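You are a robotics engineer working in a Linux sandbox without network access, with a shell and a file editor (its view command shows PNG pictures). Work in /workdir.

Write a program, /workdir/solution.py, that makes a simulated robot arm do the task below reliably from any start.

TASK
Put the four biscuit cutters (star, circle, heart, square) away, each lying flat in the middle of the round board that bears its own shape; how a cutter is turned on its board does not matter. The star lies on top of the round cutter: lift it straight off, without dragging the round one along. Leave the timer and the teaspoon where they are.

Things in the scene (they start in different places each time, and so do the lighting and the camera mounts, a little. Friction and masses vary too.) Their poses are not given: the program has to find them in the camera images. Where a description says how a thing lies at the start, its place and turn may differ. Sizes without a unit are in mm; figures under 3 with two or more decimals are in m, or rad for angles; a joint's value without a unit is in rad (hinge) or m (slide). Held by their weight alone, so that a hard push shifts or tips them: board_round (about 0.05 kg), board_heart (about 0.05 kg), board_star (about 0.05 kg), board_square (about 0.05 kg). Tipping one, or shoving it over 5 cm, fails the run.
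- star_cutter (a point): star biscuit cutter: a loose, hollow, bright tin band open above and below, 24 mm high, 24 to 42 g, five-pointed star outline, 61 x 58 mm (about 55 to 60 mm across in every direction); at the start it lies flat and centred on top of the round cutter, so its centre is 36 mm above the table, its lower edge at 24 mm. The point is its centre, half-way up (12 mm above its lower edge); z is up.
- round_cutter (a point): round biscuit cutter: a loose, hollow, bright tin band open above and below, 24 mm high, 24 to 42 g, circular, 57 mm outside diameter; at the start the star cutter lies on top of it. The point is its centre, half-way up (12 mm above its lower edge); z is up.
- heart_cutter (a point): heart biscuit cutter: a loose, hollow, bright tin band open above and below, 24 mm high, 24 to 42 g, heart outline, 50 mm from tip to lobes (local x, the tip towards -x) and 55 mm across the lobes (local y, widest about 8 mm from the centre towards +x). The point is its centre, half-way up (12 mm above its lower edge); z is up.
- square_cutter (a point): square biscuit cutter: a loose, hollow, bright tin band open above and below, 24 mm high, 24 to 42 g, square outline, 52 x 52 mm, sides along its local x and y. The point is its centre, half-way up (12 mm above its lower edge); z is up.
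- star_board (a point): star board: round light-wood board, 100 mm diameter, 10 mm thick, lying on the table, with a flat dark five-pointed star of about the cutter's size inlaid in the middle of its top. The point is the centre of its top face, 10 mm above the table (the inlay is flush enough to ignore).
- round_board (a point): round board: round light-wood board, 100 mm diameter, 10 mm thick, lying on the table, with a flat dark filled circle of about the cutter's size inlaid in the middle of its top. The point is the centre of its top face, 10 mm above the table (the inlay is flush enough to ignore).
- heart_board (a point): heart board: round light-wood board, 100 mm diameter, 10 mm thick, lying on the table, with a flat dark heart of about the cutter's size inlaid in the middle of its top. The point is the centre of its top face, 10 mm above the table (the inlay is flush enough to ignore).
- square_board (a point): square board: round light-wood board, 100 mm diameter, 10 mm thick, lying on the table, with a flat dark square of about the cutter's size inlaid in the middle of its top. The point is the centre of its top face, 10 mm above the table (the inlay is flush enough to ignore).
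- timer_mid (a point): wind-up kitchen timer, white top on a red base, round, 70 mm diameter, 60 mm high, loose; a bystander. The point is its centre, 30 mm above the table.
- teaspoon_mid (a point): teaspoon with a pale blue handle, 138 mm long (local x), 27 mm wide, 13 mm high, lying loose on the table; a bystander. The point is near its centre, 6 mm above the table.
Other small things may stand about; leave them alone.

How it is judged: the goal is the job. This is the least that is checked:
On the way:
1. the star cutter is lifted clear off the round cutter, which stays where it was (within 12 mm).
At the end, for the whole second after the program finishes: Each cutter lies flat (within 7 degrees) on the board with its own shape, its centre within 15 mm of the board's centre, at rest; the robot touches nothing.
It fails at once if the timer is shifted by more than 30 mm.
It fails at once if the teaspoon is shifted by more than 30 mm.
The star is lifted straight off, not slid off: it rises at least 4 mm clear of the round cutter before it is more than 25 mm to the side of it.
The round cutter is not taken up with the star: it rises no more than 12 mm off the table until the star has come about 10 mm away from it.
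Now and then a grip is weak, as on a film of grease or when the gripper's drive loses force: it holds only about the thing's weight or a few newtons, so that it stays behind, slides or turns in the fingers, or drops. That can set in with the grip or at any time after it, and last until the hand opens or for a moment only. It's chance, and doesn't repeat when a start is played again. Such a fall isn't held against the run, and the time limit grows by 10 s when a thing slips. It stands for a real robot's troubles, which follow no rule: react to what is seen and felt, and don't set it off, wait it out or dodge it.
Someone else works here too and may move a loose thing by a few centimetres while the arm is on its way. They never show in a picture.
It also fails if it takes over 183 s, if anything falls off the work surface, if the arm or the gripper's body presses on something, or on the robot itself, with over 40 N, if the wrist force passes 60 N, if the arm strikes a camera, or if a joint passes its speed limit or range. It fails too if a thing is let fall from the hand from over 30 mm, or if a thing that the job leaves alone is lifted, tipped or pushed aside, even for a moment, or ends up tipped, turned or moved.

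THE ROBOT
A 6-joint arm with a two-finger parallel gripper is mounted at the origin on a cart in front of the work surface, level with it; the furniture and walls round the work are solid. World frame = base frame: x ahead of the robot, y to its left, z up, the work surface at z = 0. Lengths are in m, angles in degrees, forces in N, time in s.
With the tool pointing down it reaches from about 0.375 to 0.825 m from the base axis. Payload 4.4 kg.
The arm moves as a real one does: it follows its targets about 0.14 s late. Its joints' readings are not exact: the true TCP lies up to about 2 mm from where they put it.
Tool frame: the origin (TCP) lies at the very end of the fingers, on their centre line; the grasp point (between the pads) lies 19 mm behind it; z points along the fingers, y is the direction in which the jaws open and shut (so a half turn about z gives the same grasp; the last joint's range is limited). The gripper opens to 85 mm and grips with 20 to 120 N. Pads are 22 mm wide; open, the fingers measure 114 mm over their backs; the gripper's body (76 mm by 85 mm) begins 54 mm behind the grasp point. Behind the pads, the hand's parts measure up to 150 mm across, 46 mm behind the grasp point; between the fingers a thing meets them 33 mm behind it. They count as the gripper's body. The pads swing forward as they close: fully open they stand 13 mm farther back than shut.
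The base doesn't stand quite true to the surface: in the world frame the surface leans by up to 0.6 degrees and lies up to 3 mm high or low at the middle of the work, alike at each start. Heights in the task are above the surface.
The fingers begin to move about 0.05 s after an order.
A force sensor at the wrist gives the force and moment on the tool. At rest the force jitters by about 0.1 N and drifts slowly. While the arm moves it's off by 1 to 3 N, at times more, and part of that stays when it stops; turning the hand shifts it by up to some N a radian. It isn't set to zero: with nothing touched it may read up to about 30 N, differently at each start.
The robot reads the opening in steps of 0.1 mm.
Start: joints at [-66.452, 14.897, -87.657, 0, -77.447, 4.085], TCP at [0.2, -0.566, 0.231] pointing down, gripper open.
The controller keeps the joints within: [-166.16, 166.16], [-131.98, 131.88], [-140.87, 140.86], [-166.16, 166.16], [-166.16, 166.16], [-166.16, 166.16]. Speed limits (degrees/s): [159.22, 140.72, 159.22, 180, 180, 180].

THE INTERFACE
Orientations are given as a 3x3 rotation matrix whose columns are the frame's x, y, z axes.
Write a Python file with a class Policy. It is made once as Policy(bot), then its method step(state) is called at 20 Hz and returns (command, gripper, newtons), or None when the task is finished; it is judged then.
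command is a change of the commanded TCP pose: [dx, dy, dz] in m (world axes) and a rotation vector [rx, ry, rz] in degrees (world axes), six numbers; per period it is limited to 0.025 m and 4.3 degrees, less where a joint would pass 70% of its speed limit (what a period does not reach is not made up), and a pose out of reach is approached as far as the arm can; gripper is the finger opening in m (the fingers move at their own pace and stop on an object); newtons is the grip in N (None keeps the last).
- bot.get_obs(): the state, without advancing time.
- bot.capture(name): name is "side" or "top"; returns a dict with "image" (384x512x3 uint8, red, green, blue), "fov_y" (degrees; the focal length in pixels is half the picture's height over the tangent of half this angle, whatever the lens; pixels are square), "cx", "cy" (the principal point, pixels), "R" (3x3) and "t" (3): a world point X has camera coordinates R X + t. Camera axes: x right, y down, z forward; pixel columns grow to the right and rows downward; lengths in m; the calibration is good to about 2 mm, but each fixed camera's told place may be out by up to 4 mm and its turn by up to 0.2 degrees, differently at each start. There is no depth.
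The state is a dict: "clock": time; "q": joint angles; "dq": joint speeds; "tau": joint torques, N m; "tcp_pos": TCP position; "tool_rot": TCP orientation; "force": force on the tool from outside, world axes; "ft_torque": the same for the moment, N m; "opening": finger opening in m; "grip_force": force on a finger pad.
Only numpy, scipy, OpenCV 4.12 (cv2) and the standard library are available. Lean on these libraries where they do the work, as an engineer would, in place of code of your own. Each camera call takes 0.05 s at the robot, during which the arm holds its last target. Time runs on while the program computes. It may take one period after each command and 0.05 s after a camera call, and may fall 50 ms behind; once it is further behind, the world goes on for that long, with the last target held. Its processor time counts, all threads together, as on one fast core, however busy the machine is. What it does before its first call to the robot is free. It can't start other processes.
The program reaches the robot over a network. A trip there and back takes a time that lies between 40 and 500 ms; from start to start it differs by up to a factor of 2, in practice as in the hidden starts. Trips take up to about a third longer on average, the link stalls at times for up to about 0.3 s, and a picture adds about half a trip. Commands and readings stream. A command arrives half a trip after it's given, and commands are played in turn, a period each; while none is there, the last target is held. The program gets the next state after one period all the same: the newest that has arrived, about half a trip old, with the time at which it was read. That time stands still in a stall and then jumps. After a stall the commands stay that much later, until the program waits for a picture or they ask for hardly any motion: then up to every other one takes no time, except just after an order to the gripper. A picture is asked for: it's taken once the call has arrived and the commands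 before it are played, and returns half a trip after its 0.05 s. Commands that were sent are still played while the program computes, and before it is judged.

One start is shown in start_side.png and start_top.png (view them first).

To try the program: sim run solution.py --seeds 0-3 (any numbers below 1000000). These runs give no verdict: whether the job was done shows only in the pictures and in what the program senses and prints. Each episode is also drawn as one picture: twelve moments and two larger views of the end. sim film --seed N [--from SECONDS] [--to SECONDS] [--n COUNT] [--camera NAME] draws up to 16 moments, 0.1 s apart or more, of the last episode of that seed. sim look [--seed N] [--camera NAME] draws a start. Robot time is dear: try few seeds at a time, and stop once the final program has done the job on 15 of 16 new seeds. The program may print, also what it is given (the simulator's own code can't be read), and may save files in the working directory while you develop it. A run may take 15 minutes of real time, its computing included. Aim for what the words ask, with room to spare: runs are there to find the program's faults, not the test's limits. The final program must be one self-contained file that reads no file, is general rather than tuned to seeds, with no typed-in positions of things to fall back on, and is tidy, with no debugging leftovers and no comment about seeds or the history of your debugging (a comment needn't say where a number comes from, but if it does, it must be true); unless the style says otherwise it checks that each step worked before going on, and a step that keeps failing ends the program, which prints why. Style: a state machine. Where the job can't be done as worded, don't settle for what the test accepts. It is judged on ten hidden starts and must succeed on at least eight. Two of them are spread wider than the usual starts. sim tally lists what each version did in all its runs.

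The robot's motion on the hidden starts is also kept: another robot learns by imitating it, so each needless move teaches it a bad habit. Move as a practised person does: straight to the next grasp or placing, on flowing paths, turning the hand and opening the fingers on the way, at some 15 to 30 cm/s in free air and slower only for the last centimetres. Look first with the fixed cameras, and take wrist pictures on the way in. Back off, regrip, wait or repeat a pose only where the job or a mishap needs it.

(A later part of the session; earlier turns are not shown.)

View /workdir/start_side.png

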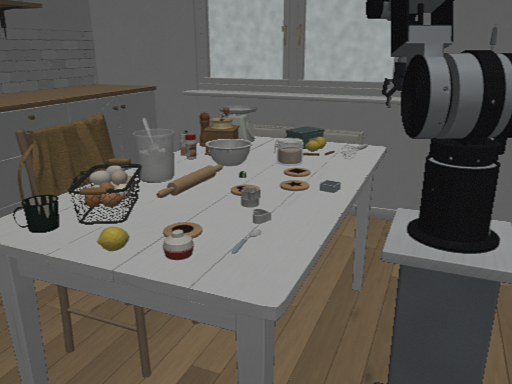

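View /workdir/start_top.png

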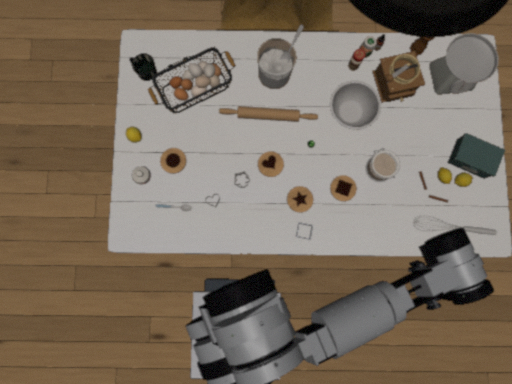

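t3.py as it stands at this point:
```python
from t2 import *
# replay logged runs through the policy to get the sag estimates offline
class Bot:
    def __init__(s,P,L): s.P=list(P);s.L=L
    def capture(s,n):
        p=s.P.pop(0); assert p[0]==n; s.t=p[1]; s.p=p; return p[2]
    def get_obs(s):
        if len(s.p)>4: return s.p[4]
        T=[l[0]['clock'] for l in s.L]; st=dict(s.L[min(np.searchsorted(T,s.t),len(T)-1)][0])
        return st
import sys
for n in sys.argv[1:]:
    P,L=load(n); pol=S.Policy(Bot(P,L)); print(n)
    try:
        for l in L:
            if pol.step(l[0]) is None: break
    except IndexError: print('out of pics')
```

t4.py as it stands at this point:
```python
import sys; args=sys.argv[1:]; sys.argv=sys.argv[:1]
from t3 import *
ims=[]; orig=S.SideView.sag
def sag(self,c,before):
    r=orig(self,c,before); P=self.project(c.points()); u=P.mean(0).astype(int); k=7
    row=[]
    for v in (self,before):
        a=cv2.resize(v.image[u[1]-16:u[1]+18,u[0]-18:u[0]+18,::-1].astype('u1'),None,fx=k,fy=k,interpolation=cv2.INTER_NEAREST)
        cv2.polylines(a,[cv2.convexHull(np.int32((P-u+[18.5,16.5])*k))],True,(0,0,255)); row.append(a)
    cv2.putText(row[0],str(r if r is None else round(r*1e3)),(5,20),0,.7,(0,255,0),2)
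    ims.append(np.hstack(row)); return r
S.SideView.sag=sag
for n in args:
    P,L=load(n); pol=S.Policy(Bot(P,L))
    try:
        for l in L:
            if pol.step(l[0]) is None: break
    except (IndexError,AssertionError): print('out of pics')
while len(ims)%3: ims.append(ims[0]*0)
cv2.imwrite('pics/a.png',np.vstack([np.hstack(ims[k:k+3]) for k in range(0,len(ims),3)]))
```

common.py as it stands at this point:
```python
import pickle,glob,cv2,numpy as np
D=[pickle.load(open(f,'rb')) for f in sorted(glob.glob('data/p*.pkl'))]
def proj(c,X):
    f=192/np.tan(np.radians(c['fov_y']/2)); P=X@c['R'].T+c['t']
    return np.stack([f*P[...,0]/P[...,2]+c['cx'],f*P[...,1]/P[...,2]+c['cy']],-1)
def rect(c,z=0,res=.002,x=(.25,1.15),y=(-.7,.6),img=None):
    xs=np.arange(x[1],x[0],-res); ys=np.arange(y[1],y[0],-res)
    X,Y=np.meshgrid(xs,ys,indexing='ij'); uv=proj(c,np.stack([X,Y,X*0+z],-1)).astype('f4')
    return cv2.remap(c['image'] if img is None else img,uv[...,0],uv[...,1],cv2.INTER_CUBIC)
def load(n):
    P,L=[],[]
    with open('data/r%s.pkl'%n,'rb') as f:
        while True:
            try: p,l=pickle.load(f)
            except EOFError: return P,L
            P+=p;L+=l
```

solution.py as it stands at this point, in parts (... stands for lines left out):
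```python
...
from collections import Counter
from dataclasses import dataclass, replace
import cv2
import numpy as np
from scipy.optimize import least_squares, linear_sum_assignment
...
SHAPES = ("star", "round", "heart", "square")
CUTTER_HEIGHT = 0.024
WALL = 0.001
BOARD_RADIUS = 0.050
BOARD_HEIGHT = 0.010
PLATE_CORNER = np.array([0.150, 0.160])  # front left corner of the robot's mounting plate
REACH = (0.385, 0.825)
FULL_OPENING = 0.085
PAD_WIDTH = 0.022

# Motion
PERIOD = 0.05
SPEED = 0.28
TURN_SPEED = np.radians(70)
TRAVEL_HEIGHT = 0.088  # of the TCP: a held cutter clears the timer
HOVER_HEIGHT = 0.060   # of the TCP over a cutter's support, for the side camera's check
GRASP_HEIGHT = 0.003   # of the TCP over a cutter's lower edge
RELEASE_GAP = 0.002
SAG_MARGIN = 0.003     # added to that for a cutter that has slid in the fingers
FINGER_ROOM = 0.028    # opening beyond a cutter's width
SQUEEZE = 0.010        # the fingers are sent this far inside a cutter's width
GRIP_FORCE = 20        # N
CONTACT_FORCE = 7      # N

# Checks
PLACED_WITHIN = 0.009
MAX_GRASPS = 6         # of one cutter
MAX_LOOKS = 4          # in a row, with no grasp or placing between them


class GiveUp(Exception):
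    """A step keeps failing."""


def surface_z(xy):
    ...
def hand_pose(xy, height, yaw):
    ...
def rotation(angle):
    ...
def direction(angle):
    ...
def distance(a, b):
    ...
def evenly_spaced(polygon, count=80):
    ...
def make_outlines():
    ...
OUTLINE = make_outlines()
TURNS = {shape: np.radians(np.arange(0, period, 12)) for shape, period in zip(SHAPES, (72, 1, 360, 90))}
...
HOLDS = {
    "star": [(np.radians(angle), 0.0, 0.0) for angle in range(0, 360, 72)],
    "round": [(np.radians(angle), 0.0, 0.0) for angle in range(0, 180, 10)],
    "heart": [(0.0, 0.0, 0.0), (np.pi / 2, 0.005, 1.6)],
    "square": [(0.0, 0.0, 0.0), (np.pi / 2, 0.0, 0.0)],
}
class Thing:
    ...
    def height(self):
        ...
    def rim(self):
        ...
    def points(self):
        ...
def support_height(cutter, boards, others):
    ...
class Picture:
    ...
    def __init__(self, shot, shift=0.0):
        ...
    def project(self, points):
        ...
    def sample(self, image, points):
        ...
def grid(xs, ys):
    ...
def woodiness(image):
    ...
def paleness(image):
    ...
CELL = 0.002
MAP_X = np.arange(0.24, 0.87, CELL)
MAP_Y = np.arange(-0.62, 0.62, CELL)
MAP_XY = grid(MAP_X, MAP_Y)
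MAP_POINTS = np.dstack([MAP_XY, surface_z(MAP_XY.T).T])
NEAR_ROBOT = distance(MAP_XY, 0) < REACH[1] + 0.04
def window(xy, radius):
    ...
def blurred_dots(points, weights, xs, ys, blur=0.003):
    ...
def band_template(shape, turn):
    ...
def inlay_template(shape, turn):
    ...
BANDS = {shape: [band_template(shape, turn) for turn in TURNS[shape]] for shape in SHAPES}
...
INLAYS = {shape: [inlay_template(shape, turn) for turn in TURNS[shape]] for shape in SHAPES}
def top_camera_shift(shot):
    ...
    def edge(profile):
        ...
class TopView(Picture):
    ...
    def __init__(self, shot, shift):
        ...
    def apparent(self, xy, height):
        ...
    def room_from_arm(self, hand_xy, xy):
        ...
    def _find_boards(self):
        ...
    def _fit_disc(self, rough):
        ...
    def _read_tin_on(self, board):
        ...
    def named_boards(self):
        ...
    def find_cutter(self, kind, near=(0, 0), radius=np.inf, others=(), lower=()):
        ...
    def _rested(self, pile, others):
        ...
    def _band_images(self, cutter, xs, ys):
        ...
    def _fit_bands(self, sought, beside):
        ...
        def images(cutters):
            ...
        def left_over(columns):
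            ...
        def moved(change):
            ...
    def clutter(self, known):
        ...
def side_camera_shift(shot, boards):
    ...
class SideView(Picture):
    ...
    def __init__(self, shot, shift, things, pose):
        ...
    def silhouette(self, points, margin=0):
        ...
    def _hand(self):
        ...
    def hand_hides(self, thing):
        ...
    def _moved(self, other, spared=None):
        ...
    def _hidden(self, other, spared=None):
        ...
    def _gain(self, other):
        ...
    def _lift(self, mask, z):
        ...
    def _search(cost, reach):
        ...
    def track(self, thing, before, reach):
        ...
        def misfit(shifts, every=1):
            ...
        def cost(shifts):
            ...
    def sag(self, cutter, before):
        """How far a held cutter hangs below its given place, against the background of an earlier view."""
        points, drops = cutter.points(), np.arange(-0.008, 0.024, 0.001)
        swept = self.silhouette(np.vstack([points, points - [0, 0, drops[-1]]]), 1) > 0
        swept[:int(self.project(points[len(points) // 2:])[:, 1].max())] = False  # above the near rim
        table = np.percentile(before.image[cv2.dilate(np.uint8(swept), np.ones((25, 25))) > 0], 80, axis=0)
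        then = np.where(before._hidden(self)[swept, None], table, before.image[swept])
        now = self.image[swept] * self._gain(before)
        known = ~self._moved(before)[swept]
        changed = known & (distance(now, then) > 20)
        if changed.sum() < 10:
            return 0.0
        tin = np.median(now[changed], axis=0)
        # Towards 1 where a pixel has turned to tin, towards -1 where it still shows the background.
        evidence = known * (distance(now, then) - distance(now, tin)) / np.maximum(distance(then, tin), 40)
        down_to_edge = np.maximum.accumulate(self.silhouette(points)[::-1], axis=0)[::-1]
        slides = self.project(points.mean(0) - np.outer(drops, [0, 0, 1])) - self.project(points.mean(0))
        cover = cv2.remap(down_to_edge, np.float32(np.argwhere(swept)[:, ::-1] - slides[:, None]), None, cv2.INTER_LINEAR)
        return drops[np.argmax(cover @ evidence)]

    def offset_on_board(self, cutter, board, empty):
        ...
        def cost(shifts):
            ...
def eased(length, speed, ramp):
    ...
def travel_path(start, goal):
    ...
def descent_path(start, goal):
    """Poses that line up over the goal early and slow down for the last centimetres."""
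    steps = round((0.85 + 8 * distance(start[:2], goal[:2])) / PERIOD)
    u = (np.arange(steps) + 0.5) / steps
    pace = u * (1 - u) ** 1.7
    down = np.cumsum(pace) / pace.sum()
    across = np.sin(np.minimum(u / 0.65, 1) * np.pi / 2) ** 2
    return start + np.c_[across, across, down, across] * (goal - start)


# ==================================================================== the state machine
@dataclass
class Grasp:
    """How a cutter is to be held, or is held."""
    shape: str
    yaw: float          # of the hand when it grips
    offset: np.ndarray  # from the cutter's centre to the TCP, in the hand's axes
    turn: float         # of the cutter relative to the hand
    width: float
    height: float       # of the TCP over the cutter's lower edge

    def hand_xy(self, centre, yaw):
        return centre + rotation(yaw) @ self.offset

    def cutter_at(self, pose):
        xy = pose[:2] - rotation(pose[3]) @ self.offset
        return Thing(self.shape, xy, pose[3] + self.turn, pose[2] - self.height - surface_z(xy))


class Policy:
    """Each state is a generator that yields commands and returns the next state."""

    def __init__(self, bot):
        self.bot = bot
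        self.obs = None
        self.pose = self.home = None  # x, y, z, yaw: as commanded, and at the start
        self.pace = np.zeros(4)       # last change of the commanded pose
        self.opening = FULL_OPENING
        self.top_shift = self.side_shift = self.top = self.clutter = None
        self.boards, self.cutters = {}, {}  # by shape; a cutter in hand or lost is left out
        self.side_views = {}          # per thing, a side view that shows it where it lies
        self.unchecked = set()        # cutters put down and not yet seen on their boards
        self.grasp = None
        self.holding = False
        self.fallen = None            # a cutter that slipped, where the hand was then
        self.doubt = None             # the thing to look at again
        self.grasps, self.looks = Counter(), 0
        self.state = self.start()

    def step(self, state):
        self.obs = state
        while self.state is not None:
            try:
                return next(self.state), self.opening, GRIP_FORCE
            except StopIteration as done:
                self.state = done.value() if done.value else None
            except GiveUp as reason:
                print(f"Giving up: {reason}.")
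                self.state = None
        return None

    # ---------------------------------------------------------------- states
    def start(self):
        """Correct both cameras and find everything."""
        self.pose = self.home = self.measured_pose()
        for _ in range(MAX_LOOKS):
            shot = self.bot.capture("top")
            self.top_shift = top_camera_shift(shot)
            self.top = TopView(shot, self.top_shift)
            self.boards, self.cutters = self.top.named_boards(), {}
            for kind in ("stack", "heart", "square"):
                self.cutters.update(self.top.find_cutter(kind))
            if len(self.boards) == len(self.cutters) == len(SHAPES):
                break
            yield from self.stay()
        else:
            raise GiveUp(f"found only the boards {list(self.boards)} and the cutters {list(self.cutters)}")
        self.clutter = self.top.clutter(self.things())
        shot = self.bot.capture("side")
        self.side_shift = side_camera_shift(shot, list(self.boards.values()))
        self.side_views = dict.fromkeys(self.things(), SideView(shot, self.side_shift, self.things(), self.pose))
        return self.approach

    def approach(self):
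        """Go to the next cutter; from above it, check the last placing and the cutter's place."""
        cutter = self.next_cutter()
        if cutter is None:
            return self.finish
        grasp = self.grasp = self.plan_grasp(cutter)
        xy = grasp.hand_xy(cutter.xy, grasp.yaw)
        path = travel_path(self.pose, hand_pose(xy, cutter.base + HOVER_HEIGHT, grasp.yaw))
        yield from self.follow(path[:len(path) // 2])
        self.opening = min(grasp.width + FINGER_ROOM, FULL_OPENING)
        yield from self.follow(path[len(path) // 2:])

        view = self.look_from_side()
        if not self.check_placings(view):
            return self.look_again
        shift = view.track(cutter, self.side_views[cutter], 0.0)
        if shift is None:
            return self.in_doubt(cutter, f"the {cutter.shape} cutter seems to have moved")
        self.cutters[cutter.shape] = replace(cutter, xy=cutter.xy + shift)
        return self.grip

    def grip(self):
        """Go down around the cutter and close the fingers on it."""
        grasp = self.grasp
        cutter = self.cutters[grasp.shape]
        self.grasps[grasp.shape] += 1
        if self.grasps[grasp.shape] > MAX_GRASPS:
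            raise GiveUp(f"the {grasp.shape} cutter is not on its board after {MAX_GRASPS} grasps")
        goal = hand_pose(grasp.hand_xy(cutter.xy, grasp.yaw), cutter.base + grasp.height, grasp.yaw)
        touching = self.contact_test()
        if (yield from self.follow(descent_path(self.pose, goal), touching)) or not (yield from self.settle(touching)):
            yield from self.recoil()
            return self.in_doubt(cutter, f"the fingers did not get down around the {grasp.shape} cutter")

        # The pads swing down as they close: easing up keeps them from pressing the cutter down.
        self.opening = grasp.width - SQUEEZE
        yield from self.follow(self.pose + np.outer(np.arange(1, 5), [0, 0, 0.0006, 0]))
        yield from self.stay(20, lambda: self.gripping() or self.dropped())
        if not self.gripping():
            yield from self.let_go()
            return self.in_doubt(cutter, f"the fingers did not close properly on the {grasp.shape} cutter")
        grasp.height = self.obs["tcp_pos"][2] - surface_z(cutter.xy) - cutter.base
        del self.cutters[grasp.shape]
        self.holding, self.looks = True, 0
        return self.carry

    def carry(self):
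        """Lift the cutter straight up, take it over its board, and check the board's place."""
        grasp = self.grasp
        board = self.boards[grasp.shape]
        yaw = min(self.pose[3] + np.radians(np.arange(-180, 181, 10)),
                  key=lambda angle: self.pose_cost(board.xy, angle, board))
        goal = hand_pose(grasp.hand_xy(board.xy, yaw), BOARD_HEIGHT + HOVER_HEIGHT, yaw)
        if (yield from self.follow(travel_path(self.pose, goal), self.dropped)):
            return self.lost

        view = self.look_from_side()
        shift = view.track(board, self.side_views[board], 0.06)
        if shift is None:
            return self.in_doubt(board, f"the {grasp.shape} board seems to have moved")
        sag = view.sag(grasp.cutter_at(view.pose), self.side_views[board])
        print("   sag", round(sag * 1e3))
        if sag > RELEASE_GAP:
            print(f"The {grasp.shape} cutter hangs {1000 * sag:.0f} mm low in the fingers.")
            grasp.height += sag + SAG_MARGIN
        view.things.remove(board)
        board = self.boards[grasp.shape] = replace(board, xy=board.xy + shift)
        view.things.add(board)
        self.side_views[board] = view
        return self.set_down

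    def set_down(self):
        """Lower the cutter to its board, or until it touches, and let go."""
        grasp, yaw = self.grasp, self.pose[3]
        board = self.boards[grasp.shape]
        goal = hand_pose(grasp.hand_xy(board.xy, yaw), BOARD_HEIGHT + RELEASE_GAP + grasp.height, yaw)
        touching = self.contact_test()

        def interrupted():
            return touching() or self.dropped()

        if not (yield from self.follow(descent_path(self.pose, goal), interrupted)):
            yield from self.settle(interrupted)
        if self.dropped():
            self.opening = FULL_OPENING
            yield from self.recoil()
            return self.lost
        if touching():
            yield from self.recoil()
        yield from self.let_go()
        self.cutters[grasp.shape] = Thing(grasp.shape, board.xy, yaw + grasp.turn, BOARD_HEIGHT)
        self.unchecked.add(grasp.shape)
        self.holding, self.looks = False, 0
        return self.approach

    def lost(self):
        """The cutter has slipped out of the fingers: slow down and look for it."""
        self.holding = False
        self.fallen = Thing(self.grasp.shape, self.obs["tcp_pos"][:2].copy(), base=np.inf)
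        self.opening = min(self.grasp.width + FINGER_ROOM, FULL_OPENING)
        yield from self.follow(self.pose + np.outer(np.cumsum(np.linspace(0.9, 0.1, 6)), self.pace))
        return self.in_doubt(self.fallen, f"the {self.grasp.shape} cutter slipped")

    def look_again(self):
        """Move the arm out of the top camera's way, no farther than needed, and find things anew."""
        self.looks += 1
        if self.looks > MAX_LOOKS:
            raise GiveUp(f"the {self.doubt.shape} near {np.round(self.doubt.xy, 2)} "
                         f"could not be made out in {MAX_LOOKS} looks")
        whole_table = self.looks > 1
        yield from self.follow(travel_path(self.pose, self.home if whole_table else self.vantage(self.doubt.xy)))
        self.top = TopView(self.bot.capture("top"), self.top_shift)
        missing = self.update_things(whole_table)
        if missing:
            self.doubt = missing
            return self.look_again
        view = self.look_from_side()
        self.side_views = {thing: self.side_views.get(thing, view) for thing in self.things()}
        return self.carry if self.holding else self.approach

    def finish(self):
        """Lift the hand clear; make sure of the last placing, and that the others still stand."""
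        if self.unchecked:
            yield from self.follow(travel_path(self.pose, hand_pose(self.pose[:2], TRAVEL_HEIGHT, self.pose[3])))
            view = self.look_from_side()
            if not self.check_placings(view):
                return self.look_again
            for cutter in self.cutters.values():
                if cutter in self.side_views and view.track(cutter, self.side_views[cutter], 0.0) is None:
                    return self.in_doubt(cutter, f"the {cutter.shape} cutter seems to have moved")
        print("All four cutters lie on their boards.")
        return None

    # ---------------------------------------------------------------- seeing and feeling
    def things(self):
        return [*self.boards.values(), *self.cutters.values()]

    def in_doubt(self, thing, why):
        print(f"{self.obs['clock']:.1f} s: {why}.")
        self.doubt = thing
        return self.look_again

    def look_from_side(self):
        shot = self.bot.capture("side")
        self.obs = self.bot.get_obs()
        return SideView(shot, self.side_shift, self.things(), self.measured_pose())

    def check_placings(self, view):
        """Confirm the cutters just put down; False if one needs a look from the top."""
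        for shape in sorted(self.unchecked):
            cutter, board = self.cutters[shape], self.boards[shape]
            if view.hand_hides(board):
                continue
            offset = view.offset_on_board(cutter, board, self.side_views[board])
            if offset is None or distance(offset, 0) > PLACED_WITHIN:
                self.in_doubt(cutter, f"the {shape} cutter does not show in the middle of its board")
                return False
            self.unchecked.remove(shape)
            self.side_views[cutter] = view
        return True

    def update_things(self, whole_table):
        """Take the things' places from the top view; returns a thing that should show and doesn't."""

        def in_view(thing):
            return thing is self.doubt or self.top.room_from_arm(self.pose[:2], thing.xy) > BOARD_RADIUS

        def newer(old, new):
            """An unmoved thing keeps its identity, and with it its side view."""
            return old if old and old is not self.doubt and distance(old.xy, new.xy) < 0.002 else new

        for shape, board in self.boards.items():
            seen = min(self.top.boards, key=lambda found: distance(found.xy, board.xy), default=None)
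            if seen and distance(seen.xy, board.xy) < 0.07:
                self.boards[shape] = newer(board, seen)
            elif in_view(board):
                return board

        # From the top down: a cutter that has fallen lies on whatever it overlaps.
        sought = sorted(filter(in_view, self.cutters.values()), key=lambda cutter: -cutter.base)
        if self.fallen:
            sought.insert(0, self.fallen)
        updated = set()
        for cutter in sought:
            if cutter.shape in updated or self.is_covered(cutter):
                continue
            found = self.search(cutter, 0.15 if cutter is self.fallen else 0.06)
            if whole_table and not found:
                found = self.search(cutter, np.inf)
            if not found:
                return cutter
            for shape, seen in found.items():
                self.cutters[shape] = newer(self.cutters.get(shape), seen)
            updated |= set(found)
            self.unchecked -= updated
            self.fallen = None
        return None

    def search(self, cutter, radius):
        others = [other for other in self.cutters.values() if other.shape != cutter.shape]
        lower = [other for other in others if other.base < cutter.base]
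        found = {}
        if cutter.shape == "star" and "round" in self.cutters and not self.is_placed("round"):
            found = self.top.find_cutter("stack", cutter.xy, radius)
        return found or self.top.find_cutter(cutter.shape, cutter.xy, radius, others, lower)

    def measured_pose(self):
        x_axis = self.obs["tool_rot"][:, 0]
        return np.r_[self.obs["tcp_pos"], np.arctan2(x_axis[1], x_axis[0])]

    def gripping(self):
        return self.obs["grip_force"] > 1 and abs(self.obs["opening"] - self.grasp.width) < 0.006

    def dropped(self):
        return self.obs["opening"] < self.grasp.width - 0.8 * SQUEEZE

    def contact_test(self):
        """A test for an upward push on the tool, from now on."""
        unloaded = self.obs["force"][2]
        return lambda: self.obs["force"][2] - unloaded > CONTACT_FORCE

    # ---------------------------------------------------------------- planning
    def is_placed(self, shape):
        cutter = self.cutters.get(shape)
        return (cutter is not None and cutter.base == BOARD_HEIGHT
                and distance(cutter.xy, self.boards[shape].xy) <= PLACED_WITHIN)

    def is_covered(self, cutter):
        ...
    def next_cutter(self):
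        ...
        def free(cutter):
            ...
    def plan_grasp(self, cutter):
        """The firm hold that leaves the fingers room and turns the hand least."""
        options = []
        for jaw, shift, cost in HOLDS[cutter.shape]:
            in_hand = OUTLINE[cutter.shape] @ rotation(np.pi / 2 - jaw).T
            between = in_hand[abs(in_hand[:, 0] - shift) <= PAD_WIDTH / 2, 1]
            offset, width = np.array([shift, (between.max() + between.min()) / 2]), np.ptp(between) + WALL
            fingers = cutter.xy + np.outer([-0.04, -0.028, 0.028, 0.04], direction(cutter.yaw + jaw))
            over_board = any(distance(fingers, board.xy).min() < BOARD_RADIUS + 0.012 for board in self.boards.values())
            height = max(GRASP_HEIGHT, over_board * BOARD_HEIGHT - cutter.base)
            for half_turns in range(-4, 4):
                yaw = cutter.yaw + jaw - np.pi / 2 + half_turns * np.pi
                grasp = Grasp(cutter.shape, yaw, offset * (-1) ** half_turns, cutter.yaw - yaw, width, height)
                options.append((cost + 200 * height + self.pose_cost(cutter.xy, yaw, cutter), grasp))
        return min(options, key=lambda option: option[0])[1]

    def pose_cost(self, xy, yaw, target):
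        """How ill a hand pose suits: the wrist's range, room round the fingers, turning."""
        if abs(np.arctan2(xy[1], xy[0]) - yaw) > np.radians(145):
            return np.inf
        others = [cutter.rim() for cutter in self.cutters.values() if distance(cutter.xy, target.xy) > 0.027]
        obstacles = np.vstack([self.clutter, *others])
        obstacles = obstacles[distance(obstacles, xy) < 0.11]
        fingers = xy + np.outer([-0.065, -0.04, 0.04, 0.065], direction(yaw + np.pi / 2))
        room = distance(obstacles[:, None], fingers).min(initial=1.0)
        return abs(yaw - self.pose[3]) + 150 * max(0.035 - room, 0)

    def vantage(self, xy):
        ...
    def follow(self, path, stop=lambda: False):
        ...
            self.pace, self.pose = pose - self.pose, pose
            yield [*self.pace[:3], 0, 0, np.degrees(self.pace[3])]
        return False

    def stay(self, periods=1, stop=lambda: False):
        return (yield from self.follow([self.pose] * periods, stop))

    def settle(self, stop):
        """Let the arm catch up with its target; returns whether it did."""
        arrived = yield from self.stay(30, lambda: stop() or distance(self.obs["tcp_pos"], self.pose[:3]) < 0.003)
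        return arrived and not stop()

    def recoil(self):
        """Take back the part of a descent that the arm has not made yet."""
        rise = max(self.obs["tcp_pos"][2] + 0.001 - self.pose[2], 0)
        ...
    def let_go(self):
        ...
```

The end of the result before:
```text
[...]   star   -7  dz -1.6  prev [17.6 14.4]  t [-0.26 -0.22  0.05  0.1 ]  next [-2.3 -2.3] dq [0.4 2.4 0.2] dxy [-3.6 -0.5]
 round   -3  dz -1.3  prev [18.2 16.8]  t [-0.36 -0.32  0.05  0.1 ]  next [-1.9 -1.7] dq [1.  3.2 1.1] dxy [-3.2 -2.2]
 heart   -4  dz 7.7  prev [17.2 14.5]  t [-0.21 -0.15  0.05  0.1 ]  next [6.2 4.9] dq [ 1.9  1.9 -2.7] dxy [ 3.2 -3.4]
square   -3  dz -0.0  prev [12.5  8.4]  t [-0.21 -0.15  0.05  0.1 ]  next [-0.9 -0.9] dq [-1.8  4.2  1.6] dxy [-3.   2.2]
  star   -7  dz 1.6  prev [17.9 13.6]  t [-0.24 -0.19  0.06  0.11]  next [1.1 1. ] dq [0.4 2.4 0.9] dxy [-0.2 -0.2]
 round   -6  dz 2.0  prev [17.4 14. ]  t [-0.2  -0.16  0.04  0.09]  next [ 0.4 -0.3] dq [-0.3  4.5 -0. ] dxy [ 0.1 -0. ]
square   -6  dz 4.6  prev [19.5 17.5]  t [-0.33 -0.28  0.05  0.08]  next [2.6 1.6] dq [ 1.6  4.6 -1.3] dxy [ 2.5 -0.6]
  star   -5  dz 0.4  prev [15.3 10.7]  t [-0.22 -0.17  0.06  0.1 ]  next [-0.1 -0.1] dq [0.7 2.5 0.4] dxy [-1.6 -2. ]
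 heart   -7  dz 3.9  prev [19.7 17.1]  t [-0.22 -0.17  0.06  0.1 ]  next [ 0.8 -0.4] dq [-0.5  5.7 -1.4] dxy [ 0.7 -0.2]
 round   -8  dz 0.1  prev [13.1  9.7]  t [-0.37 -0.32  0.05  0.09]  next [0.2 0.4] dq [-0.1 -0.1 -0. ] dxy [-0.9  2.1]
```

```bash
cd /workdir; python3 - <<'E'
s=open('solution.py').read()
def rep(a,b):
    global s
    assert s.count(a)==1,a
    s=s.replace(a,b)
rep('''        shot = self.bot.capture("side")
        self.obs = self.bot.get_obs()
        return SideView(shot, self.side_shift, self.things(), self.measured_pose())''',
'''        before = self.obs
        shot = self.bot.capture("side")
        self.obs = self.bot.get_obs()
        pose = self.measured_pose()
        share = PICTURE_AGE / max(self.obs["clock"] - before["clock"], PICTURE_AGE)
        pose[:3] += share * (before["tcp_pos"] - pose[:3])
        return SideView(shot, self.side_shift, self.things(), pose)''')
rep("PERIOD = 0.05\n","PERIOD = 0.05\nPICTURE_AGE = 0.07     # by how much a picture is older than the state that arrives with it\n")
rep('''        print("   sag", round(sag * 1e3))
        if sag > RELEASE_GAP:
            print(f"The {grasp.shape} cutter hangs {1000 * sag:.0f} mm low in the fingers.")
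            grasp.height += sag + SAG_MARGIN
''','''        print("   sag", round(sag * 1e3), grasp.stirred)
        if grasp.stirred or sag > SAG_MARGIN:
            grasp.sag = max(sag, 0) + SAG_MARGIN
        grasp.feel, grasp.stirred = self.feel(), False
''')
rep("SAG_MARGIN = 0.003     # added to that for a cutter that has slid in the fingers","SAG_MARGIN = 0.004     # doubt about how far a cutter has slid in the fingers")
rep('''    height: float       # of the TCP over the cutter's lower edge
''','''    height: float       # of the TCP over the cutter's lower edge
    sag: float = 0.0    # allowance for the cutter having slid down since
    feel: object = None  # opening and grip force when last seen to sit right
    stirred: bool = False  # whether they have changed since
''')
rep('''        self.obs = state
''','''        self.obs = state
        if self.holding and np.any(abs(self.feel() - self.grasp.feel) > STIR):
            self.grasp.stirred = True
''')
rep("PLACED_WITHIN = 0.009\n","PLACED_WITHIN = 0.009\nSTIR = (0.0004, 5)     # change of opening, and of grip force in N, that hints at sliding\n")
rep('''        del self.cutters[grasp.shape]
''','''        grasp.feel = self.feel()
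        del self.cutters[grasp.shape]
''')
rep('''    def gripping(self):''','''    def feel(self):
        return np.array([self.obs["opening"], self.obs["grip_force"]])

    def gripping(self):''')
a=s.index('        """Lower the cutter to its board'); b=s.index("        yield from self.let_go()\n        self.cutters[grasp.shape] = Thing")
s=s[:a]+'''        """Lower the cutter to its board and let go; stop if it touches early or stirs in the fingers."""
        grasp, yaw = self.grasp, self.pose[3]
        board = self.boards[grasp.shape]
        goal = hand_pose(grasp.hand_xy(board.xy, yaw), BOARD_HEIGHT + RELEASE_GAP + grasp.height + grasp.sag, yaw)
        touching = self.contact_test()
        if not (yield from self.descend(goal, lambda: touching() or grasp.stirred)):
            landed = touching() or self.obs["tcp_pos"][2] < goal[2] + 0.008
            yield from self.recoil()
            if not landed:
                self.count_try(grasp.shape)
                return self.carry
'''+s[b:]
rep('''        self.grasps[grasp.shape] += 1
        if self.grasps[grasp.shape] > MAX_GRASPS:
            raise GiveUp(f"the {grasp.shape} cutter is not on its board after {MAX_GRASPS} grasps")
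''','''        self.count_try(grasp.shape)
''')
rep('''        touching = self.contact_test()
        if (yield from self.follow(descent_path(self.pose, goal), touching)) or not (yield from self.settle(touching)):
''','''        if not (yield from self.descend(goal, self.contact_test())):
''')
rep('''    def settle(self, stop):
        """Let the arm catch up with its target; returns whether it did."""
''','''    def descend(self, goal, stop):
        """Go down and let the arm catch up; returns whether it arrived with no cause to stop."""
        if (yield from self.follow(descent_path(self.pose, goal), stop)):
            return False
''')
rep('''    def is_placed(self, shape):''','''    def count_try(self, shape):
        self.tries[shape] += 1
        if self.tries[shape] > MAX_TRIES:
            raise GiveUp(f"the {shape} cutter is not on its board after {MAX_TRIES} tries")

    def is_placed(self, shape):''')
rep("self.grasps, self.looks","self.tries, self.looks")
rep("MAX_GRASPS = 6         # of one cutter","MAX_TRIES = 6          # with one cutter")
rep('''        view = self.look_from_side()
        shift = view.track(board''','''        view = self.look_from_side()
        if self.dropped():
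            return self.lost
        shift = view.track(board''')
open('solution.py','w').write(s)
E
python3 t3.py 22065 18168 45874 41912 22657 16969 30504 2>&1| tr '\n' ' '
cat solution.py devtail.py > dev.py; sim run dev.py --seeds 11-18 | grep -v drawn| tee out.txt
```

```text
22065    sag 6 True 18168    sag 2 True    sag 0 False    sag 0 False    sag 0 False All four cutters lie on their boards. 45874    sag 0 False    sag 0 False    sag 5 True    sag 0 False All four cutters lie on their boards. 41912    sag 0 False    sag 0 False    sag 0 False    sag 0 False All four cutters lie on their boards. 22657    sag -3 False    sag 0 False    sag 0 False    sag -5 True All four cutters lie on their boards. 16969    sag 0 False    sag 0 False    sag -2 False 24.6 s: the round cutter slipped.    sag -3 False All four cutters lie on their boards. 30504    sag 0 False    sag 0 False    sag -3 False    sag -8 False All four cutters lie on their boards. seed 11: ran (32.01 s, 0.3 s of it while the program computed)
  peaks (forces smoothed over 0.04 s; joint_speed as a share of its limit): {'wrist_N': 8.25, 'joint_speed': 0.29}
  printed:
    log data/r28424.pkl
       sag -2 False
       sag -4 True
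       sag 0 False
       sag 0 False
    All four cutters lie on their boards.
seed 12: ran (28.49 s, 0.25 s of it while the program computed)
  peaks (forces smoothed over 0.04 s; joint_speed as a share of its limit): {'wrist_N': 7.34, 'joint_speed': 0.29}
  printed:
    log data/r45538.pkl
       sag 0 True
       sag -2 False
       sag 0 True
       sag 0 False
    All four cutters lie on their boards.
seed 13: ran (33.18 s, 0.26 s of it while the program computed)
  peaks (forces smoothed over 0.04 s; joint_speed as a share of its limit): {'wrist_N': 11.88, 'joint_speed': 0.31}; upsets: ['board_star was moved 32 mm at 2.2 s']
  printed:
    log data/r8166.pkl
    3.3 s: the square cutter seems to have moved.
       sag 0 False
       sag 3 False
       sag 0 False
       sag 0 False
    All four cutters lie on their boards.
seed 14: ran (29.92 s, 0.27 s of it while the program computed)
  peaks (forces smoothed over 0.04 s; joint_speed as a share of its limit): {'wrist_N': 13.27, 'joint_speed': 0.31}
  printed:
    log data/r9152.pkl
       sag 0 False
       sag 0 False
       sag 0 False
       sag -7 False
    All four cutters lie on their boards.
seed 15: ran (28.15 s, 0.25 s of it while the program computed)
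  peaks (forces smoothed over 0.04 s; joint_speed as a share of its limit): {'wrist_N': 8.49, 'joint_speed': 0.21}
  printed:
    log data/r15043.pkl
       sag -3 False
       sag -3 False
       sag -3 False
       sag 0 False
    All four cutters lie on their boards.
seed 16: ran (28.32 s, 0.3 s of it while the program computed)
  peaks (forces smoothed over 0.04 s; joint_speed as a share of its limit): {'wrist_N': 7.42, 'joint_speed': 0.28}; upsets: ['board_star was moved 20 mm at 2.6 s']
  printed:
    log data/r22461.pkl
       sag 0 True
       sag 0 False
       sag 0 True
       sag 3 True
    All four cutters lie on their boards.
seed 17: ran (28.25 s, 0.24 s of it while the program computed)
  peaks (forces smoothed over 0.04 s; joint_speed as a share of its limit): {'wrist_N': 13.72, 'joint_speed': 0.32}
  printed:
    log data/r12273.pkl
       sag 0 False
       sag -8 False
       sag 3 False
       sag 0 False
    All four cutters lie on their boards.
seed 18: ran (31.34 s, 0.28 s of it while the program computed)
  peaks (forces smoothed over 0.04 s; joint_speed as a share of its limit): {'wrist_N': 13.1, 'joint_speed': 0.43}; upsets: ['board_star was moved 35 mm at 6.9 s']
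  printed:
    log data/r7337.pkl
       sag -3 False
       sag 0 False
       sag 0 False
       sag 0 False
    All four cutters lie on their boards.
8 run
```

```bash
cd /workdir; python3 t4.py 9152 12273 30504 22657 28424 >/dev/null; python3 - <<'E'
from common import *
for n in (28424,45538,22461,18168,45874,22657):
    P,L=load(n); print(n)
    for i in range(1,len(L)):
        if L[i][3]=='carry' and L[i-1][3]=='grip':
            j=i
            while L[j][3]!='approach' and L[j][3]!='finish' and L[j][2]==L[i][2]: j+=1
            seq=[]
            for l in L[i:j]:
                v=(round(l[0]['opening']*1e3,1),round(l[0]['grip_force']/2)*2)
                if not seq or v!=seq[-1]: seq.append(v)
            print('  ',seq[:9])
E
```

View /workdir/pics/a.png

```text
28424
   [(56.1, 20)]
   [(48.6, 20), (48.4, 20), (47.5, 26), (47.5, 24)]
   [(51.6, 22), (51.6, 20)]
   [(55.6, 20), (55.6, 22)]
45538
   [(56.7, 10), (56.4, 20), (56.4, 22)]
   [(51.6, 20), (51.6, 22)]
   [(56.1, 6), (55.6, 22)]
   [(48.6, 22), (48.4, 20)]
22461
   [(48.4, 20), (48.4, 22), (48.9, 10)]
   [(51.6, 22)]
   [(56.0, 20), (55.8, 24), (55.8, 22), (56.7, 4), (57.0, 2), (55.9, 20), (55.8, 24)]
   [(55.6, 22), (55.8, 18), (56.4, 4), (56.5, 4), (55.5, 26)]
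18168
   [(56.7, 12), (56.4, 20), (56.4, 22)]
   [(48.6, 20), (48.4, 20)]
   [(51.6, 22), (51.6, 20), (51.6, 22), (51.6, 20), (51.6, 22), (51.6, 20)]
   [(55.9, 18), (55.8, 20), (55.8, 22)]
45874
   [(48.4, 20)]
   [(56.2, 20)]
   [(56.1, 4), (55.6, 22)]
   [(51.6, 22)]
22657
   [(48.4, 20)]
   [(51.6, 24), (51.6, 22)]
   [(56.4, 20), (56.4, 22)]
   [(56.2, 4), (55.6, 20), (55.6, 22)]
```

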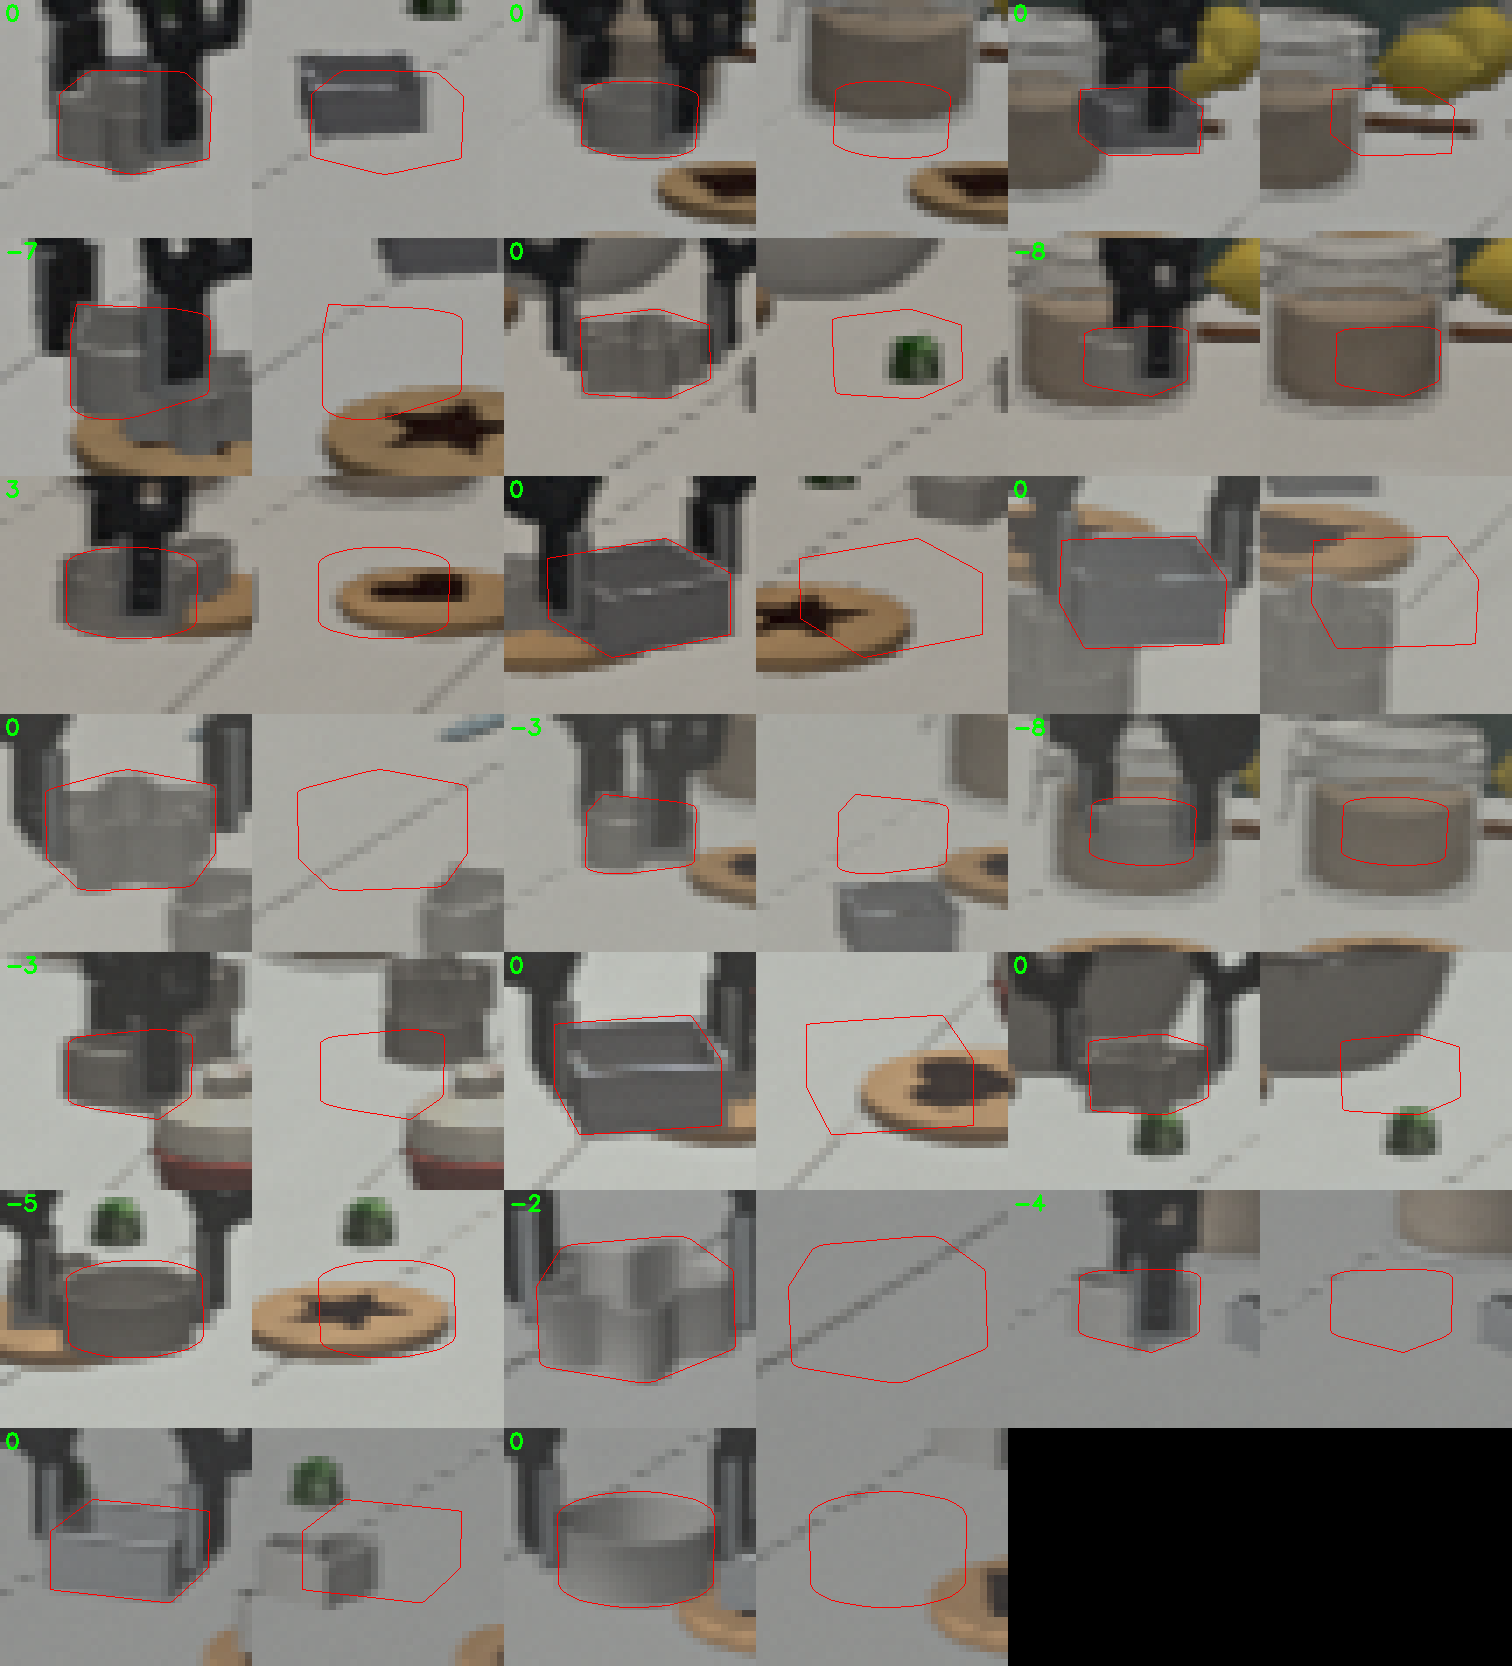

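```bash
cd /workdir; python3 - <<'E'
s=open('solution.py').read()
def rep(a,b):
    global s
    assert s.count(a)==1,a
    s=s.replace(a,b)
rep('''        """How far a held cutter hangs below its given place, against the background of an earlier view."""
''','''        """How far a held cutter hangs below its given place, against the background of an earlier view.

        Returns None if it doesn't stand out from that background.
        """
''')
rep('''        if changed.sum() < 10:
            return 0.0
''','''        if changed.sum() < 10:
            return None
''')
rep("        down_to_edge = np.maximum.accumulate(self.silhouette(points)[::-1], axis=0)[::-1]\n",
    "        down_to_edge = np.maximum.accumulate(cv2.blur(self.silhouette(points), (1, 3))[::-1], axis=0)[::-1]\n")
rep('''        return drops[np.argmax(cover @ evidence)]
''','''        sag = drops[np.argmax(cover @ evidence)]
        return sag if sag > -SAG_MARGIN else None
''')
a=s.index("        shift = view.track(board, self.side_views[board], 0.06)"); b=s.index("        return self.set_down")
s=s[:a]+'''        sag = view.sag(grasp.cutter_at(view.pose), self.side_views[board])
        print("   sag", sag, grasp.stirred)
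        if sag is None:
            sag = MAX_SAG if grasp.stirred else 0.0
        if grasp.stirred or sag > SAG_MARGIN:
            grasp.sag = max(sag, 0) + SAG_MARGIN
        grasp.feel, grasp.stirred = self.feel(), False
        if not self.follow_board(grasp.shape, view):
            return self.in_doubt(board, f"the {grasp.shape} board seems to have moved")
        self.side_views[self.boards[grasp.shape]] = view
'''+s[b:]
rep("SAG_MARGIN = 0.004 ","MAX_SAG = 0.014        # a cutter that slides farther falls out\nSAG_MARGIN = 0.004 ")
rep('''    def check_placings(self, view):''','''    def follow_board(self, shape, view):
        """Take an empty board's place from a side view; False if it can't be matched."""
        board = self.boards[shape]
        shift = view.track(board, self.side_views[board], 0.06)
        if shift is not None and distance(shift, 0) > 0.0015:
            moved = self.boards[shape] = replace(board, xy=board.xy + shift)
            view.things = view.things - {board} | {moved}
            self.side_views[moved] = view
        return shift is not None

    def check_placings(self, view):''')
rep('''        view = self.look_from_side()
        if not self.check_placings(view):
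            return self.look_again
        shift''','''        view = self.look_from_side()
        for shape in SHAPES:
            if not self.is_placed(shape):
                self.follow_board(shape, view)
        if not self.check_placings(view):
            return self.look_again
        shift''')
rep('''            fingers = cutter.xy + np.outer([-0.04, -0.028, 0.028, 0.04], direction(cutter.yaw + jaw))
            over_board = any(distance(fingers, board.xy).min() < BOARD_RADIUS + 0.012 for board in self.boards.values())
            height = max(GRASP_HEIGHT, over_board * BOARD_HEIGHT - cutter.base)
''','''            cost += 200 * self.grasp_height(cutter, cutter.yaw + jaw - np.pi / 2)
''')
rep("cutter.yaw - yaw, width, height)","cutter.yaw - yaw, width)")
rep("cost + 200 * height + self","cost + self")
rep("    height: float       # of","    height: float = 0.0  # of")
rep('''    def pose_cost(''','''    def grasp_height(self, cutter, yaw):
        """Height of the TCP over the cutter's lower edge: more if a finger would come down on a board."""
        fingers = cutter.xy + np.outer([-0.04, -0.028, 0.028, 0.04], direction(yaw + np.pi / 2))
        if any(distance(fingers, board.xy).min() < BOARD_RADIUS + 0.012 for board in self.boards.values()):
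            return max(GRASP_HEIGHT, BOARD_HEIGHT - cutter.base)
        return GRASP_HEIGHT

    def pose_cost(''')
rep('''        goal = hand_pose(grasp.hand_xy(cutter.xy, grasp.yaw), cutter.base + grasp.height, grasp.yaw)
''','''        height = cutter.base + self.grasp_height(cutter, grasp.yaw)
        goal = hand_pose(grasp.hand_xy(cutter.xy, grasp.yaw), height, grasp.yaw)
''')
rep('''        if not self.gripping():
''','''        yield from self.stay(2, lambda: self.obs["grip_force"] > 0.9 * GRIP_FORCE)
        if not self.gripping():
''')
rep("        grasp.feel = self.feel()\n",'        grasp.feel, grasp.stirred = self.feel(), self.obs["grip_force"] < GRIP_FORCE / 2\n')
open('solution.py','w').write(s)
E
cat > stress.py <<'E'

_Dev=Policy
class Policy(_Dev):
    """Test harness: lets cutters go from a few mm in awkward places, then hands over to `lost`."""
    plan=None
    def carry(s):
        if s.plan is None:
            k=int(abs(s.pics[0][2]['t'][0]*1e6))%2 if MODE is None else MODE
            s.plan=[{'star':['back','off8'],'heart':['lean'],'square':['wrong'],'round':['rim']},
                    {'star':['off16','lean'],'heart':['onround'],'square':['lean'],'round':['wrong']}][k]; print('plan',s.plan)
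        g=s.grasp; todo=s.plan[g.shape]
        if not todo: return (yield from super().carry())
        what=todo.pop(0); b=s.boards[g.shape].xy
        def clear(c,r):
            ob=np.vstack([s.clutter]+[t.rim() for t in s.things() if distance(t.xy,c)>.03])
            return max((c+r*direction(a) for a in np.arange(0,6.28,.4)),key=lambda p:min(distance(ob,p).min(),p[0]-.33,.8-distance(p,0)))
        if what=='back': xy,h=s.cutters['round'].xy,.032
        elif what[:3]=='off': xy,h=clear(s.cutters['round'].xy,int(what[3:])*1e-3),.028
        elif what=='lean': xy,h=clear(b,.058),.014
        elif what=='rim': xy,h=clear(b,.035),.014
        elif what=='onround': xy,h=clear(s.cutters['square'].xy,.018),s.cutters['square'].base+.028
        else:
            free=[k for k in SHAPES if k!=g.shape and not s.is_placed(k)]
            xy,h=(s.boards[free[0]].xy+.012,.014) if free else (clear(b,.075),.014)
        print('>>',g.shape,what,np.round(xy,3))
        xy=g.hand_xy(xy,s.pose[3])
        if (yield from s.follow(travel_path(s.pose,hand_pose(xy,.075,s.pose[3])),s.dropped)): return s.lost
        yield from s.descend(hand_pose(xy,h+g.height,s.pose[3]),lambda:False)
        yield from s.let_go(); yield from s.stay(6)
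        return s.lost
    def update_things(s,w):
        r=super().update_things(w)
        print('   seen',r and r.shape,{k:(np.round(c.xy,3).tolist(),round(c.base,3)) for k,c in s.cutters.items() if k==s.grasp.shape or k=='round'},round(s.top.quality,2)); return r
MODE=None
E
python3 t3.py 22065 18168 45874 41912 22657 16969 30504 9152 12273 28424 2>&1| tr '\n' ' ' | sed 's/000000[0-9]*//g'
cat solution.py devtail.py stress.py > st.py; sim run st.py --seeds 19-22 | tee out.txt | grep -v sag
```

```text
22065    sag 0.006 True 18168    sag -0.003 False    sag 0.0 False    sag 0.0 False    sag 0.0 False All four cutters lie on their boards. 45874    sag 0.0 False    sag 0.0 False    sag 0.0 False    sag 0.0 False All four cutters lie on their boards. 41912    sag 0.0 False    sag 0.0 False    sag 0.0 False    sag 0.0 False All four cutters lie on their boards. 22657    sag -0.003 False    sag 0.0 False    sag None False    sag None False All four cutters lie on their boards. 16969    sag 0.0 False    sag 0.0 False    sag -0.002 False 24.6 s: the round cutter slipped.    sag -0.003 False All four cutters lie on their boards. 30504    sag 0.0 False    sag 0.0 False    sag -0.001 False    sag None False All four cutters lie on their boards. 9152    sag 0.0 False    sag 0.0 False    sag -0.003 False    sag 0.0 False All four cutters lie on their boards. 12273    sag 0.0 False    sag None False    sag 0.0 False    sag 0.0 False All four cutters lie on their boards. 28424    sag -0.002 False    sag None True    sag 0.0 False    sag -0.002 False All four cutters lie on their boards. seed 19: ran (16.37 s, 1.08 s of it while the program computed)
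  peaks (forces smoothed over 0.04 s; joint_speed as a share of its limit): {'wrist_N': 5.53, 'joint_speed': 0.21}
  printed:
    log data/r16371.pkl
    plan {'star': ['off16', 'lean'], 'heart': ['onround'], 'square': ['lean'], 'round': ['wrong']}
    >> star off16 [ 0.471 -0.332]
    7.1 s: the star cutter slipped.
       seen star {'round': ([0.476, -0.317], 0.0)} 0.55
       seen star {'round': ([0.476, -0.317], 0.0)} 0.55
       seen star {'round': ([0.476, -0.317], 0.0)} 0.55
       seen star {'round': ([0.476, -0.317], 0.0)} 0.55
    Giving up: the star near [ 0.47 -0.33] could not be made out in 4 looks.
seed 20: ran (63.03 s, 0.6 s of it while the program computed)
  peaks (forces smoothed over 0.04 s; joint_speed as a share of its limit): {'wrist_N': 8.37, 'joint_speed': 0.45}; upsets: ['board_star was moved 26 mm at 6.0 s']
  printed:
    log data/r36008.pkl
    plan {'star': ['back', 'off8'], 'heart': ['lean'], 'square': ['wrong'], 'round': ['rim']}
    >> square wrong [0.631 0.31 ]
    8.7 s: the square cutter slipped.
       seen None {'round': ([0.417, 0.182], 0.0), 'square': ([0.631, 0.31], 0.01)} 0.87
    >> heart lean [0.607 0.118]
    25.2 s: the heart cutter slipped.
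       seen None {'round': ([0.417, 0.182], 0.0), 'heart': ([0.601, 0.105], 0.005)} 0.91
    30.7 s: the fingers did not get down around the star cutter.
       seen None {'star': ([0.419, 0.179], 0.024), 'round': ([0.417, 0.182], 0.0)} 0.89
    41.2 s: the fingers did not get down around the star cutter.
       seen None {'star': ([0.419, 0.18], 0.024), 'round': ([0.417, 0.182], 0.0)} 0.89
    51.5 s: the fingers did not get down around the star cutter.
       seen None {'star': ([0.419, 0.18], 0.024), 'round': ([0.417, 0.182], 0.0)} 0.87
    61.6 s: the fingers did not get down around the star cutter.
    Giving up: the star near [0.42 0.18] could not be made out in 4 looks.
seed 21: ran (70.93 s, 0.78 s of it while the program computed)
  peaks (forces smoothed over 0.04 s; joint_speed as a share of its limit): {'wrist_N': 8.21, 'joint_speed': 0.36}
  printed:
    log data/r47203.pkl
    plan {'star': ['off16', 'lean'], 'heart': ['onround'], 'square': ['lean'], 'round': ['wrong']}
    >> heart onround [0.665 0.166]
    8.4 s: the heart cutter slipped.
       seen None {'round': ([0.493, -0.097], 0.0), 'heart': ([0.666, 0.167], 0.024)} 0.88
    >> star off16 [ 0.494 -0.113]
    24.1 s: the star cutter slipped.
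       seen None {'round': ([0.493, -0.097], 0.0), 'star': ([0.494, -0.111], 0.024)} 0.94
    >> star lean [0.528 0.424]
    33.2 s: the star cutter slipped.
       seen None {'round': ([0.493, -0.097], 0.0), 'star': ([0.526, 0.429], 0.005)} 0.93
    >> square lean [0.605 0.214]
    47.0 s: the square cutter slipped.
       seen None {'round': ([0.493, -0.097], 0.0), 'square': ([0.608, 0.211], 0.005)} 0.84
    >> round wrong [0.459 0.098]
    61.2 s: the round cutter slipped.
       seen None {'round': ([0.46, 0.099], 0.0)} 0.88
    All four cutters lie on their boards.
seed 22: ran (68.67 s, 0.61 s of it while the program computed)
  peaks (forces smoothed over 0.04 s; joint_speed as a share of its limit): {'wrist_N': 22.26, 'joint_speed': 0.44}
  printed:
    log data/r33492.pkl
    plan {'star': ['back', 'off8'], 'heart': ['lean'], 'square': ['wrong'], 'round': ['rim']}
    >> square wrong [0.568 0.128]
    8.7 s: the square cutter slipped.
       seen None {'round': ([0.43, 0.08], 0.0), 'square': ([0.569, 0.127], 0.01)} 0.92
    >> star back [0.43 0.08]
    23.0 s: the star cutter slipped.
       seen None {'round': ([0.43, 0.08], 0.0), 'star': ([0.432, 0.08], 0.024)} 0.91
    >> star off8 [0.422 0.076]
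    30.9 s: the star cutter slipped.
       seen None {'round': ([0.43, 0.08], 0.0), 'star': ([0.424, 0.075], 0.024)} 0.92
    >> round rim [ 0.429 -0.105]
    44.6 s: the round cutter slipped.
       seen None {'round': ([0.43, -0.105], 0.01)} 0.92
    >> heart lean [ 0.64  -0.051]
    58.2 s: the heart cutter slipped.
       seen None {'round': ([0.452, -0.079], 0.01), 'heart': ([0.65, -0.051], 0.005)} 0.88
    All four cutters lie on their boards.
seed 19 drawn, picture: /workdir/pics/film_47_19.png
seed 20 drawn, picture: /workdir/pics/film_47_20.png
seed 21 drawn, picture: /workdir/pics/film_47_21.png
seed 22 drawn, picture: /workdir/pics/film_47_22.png
4 run
```

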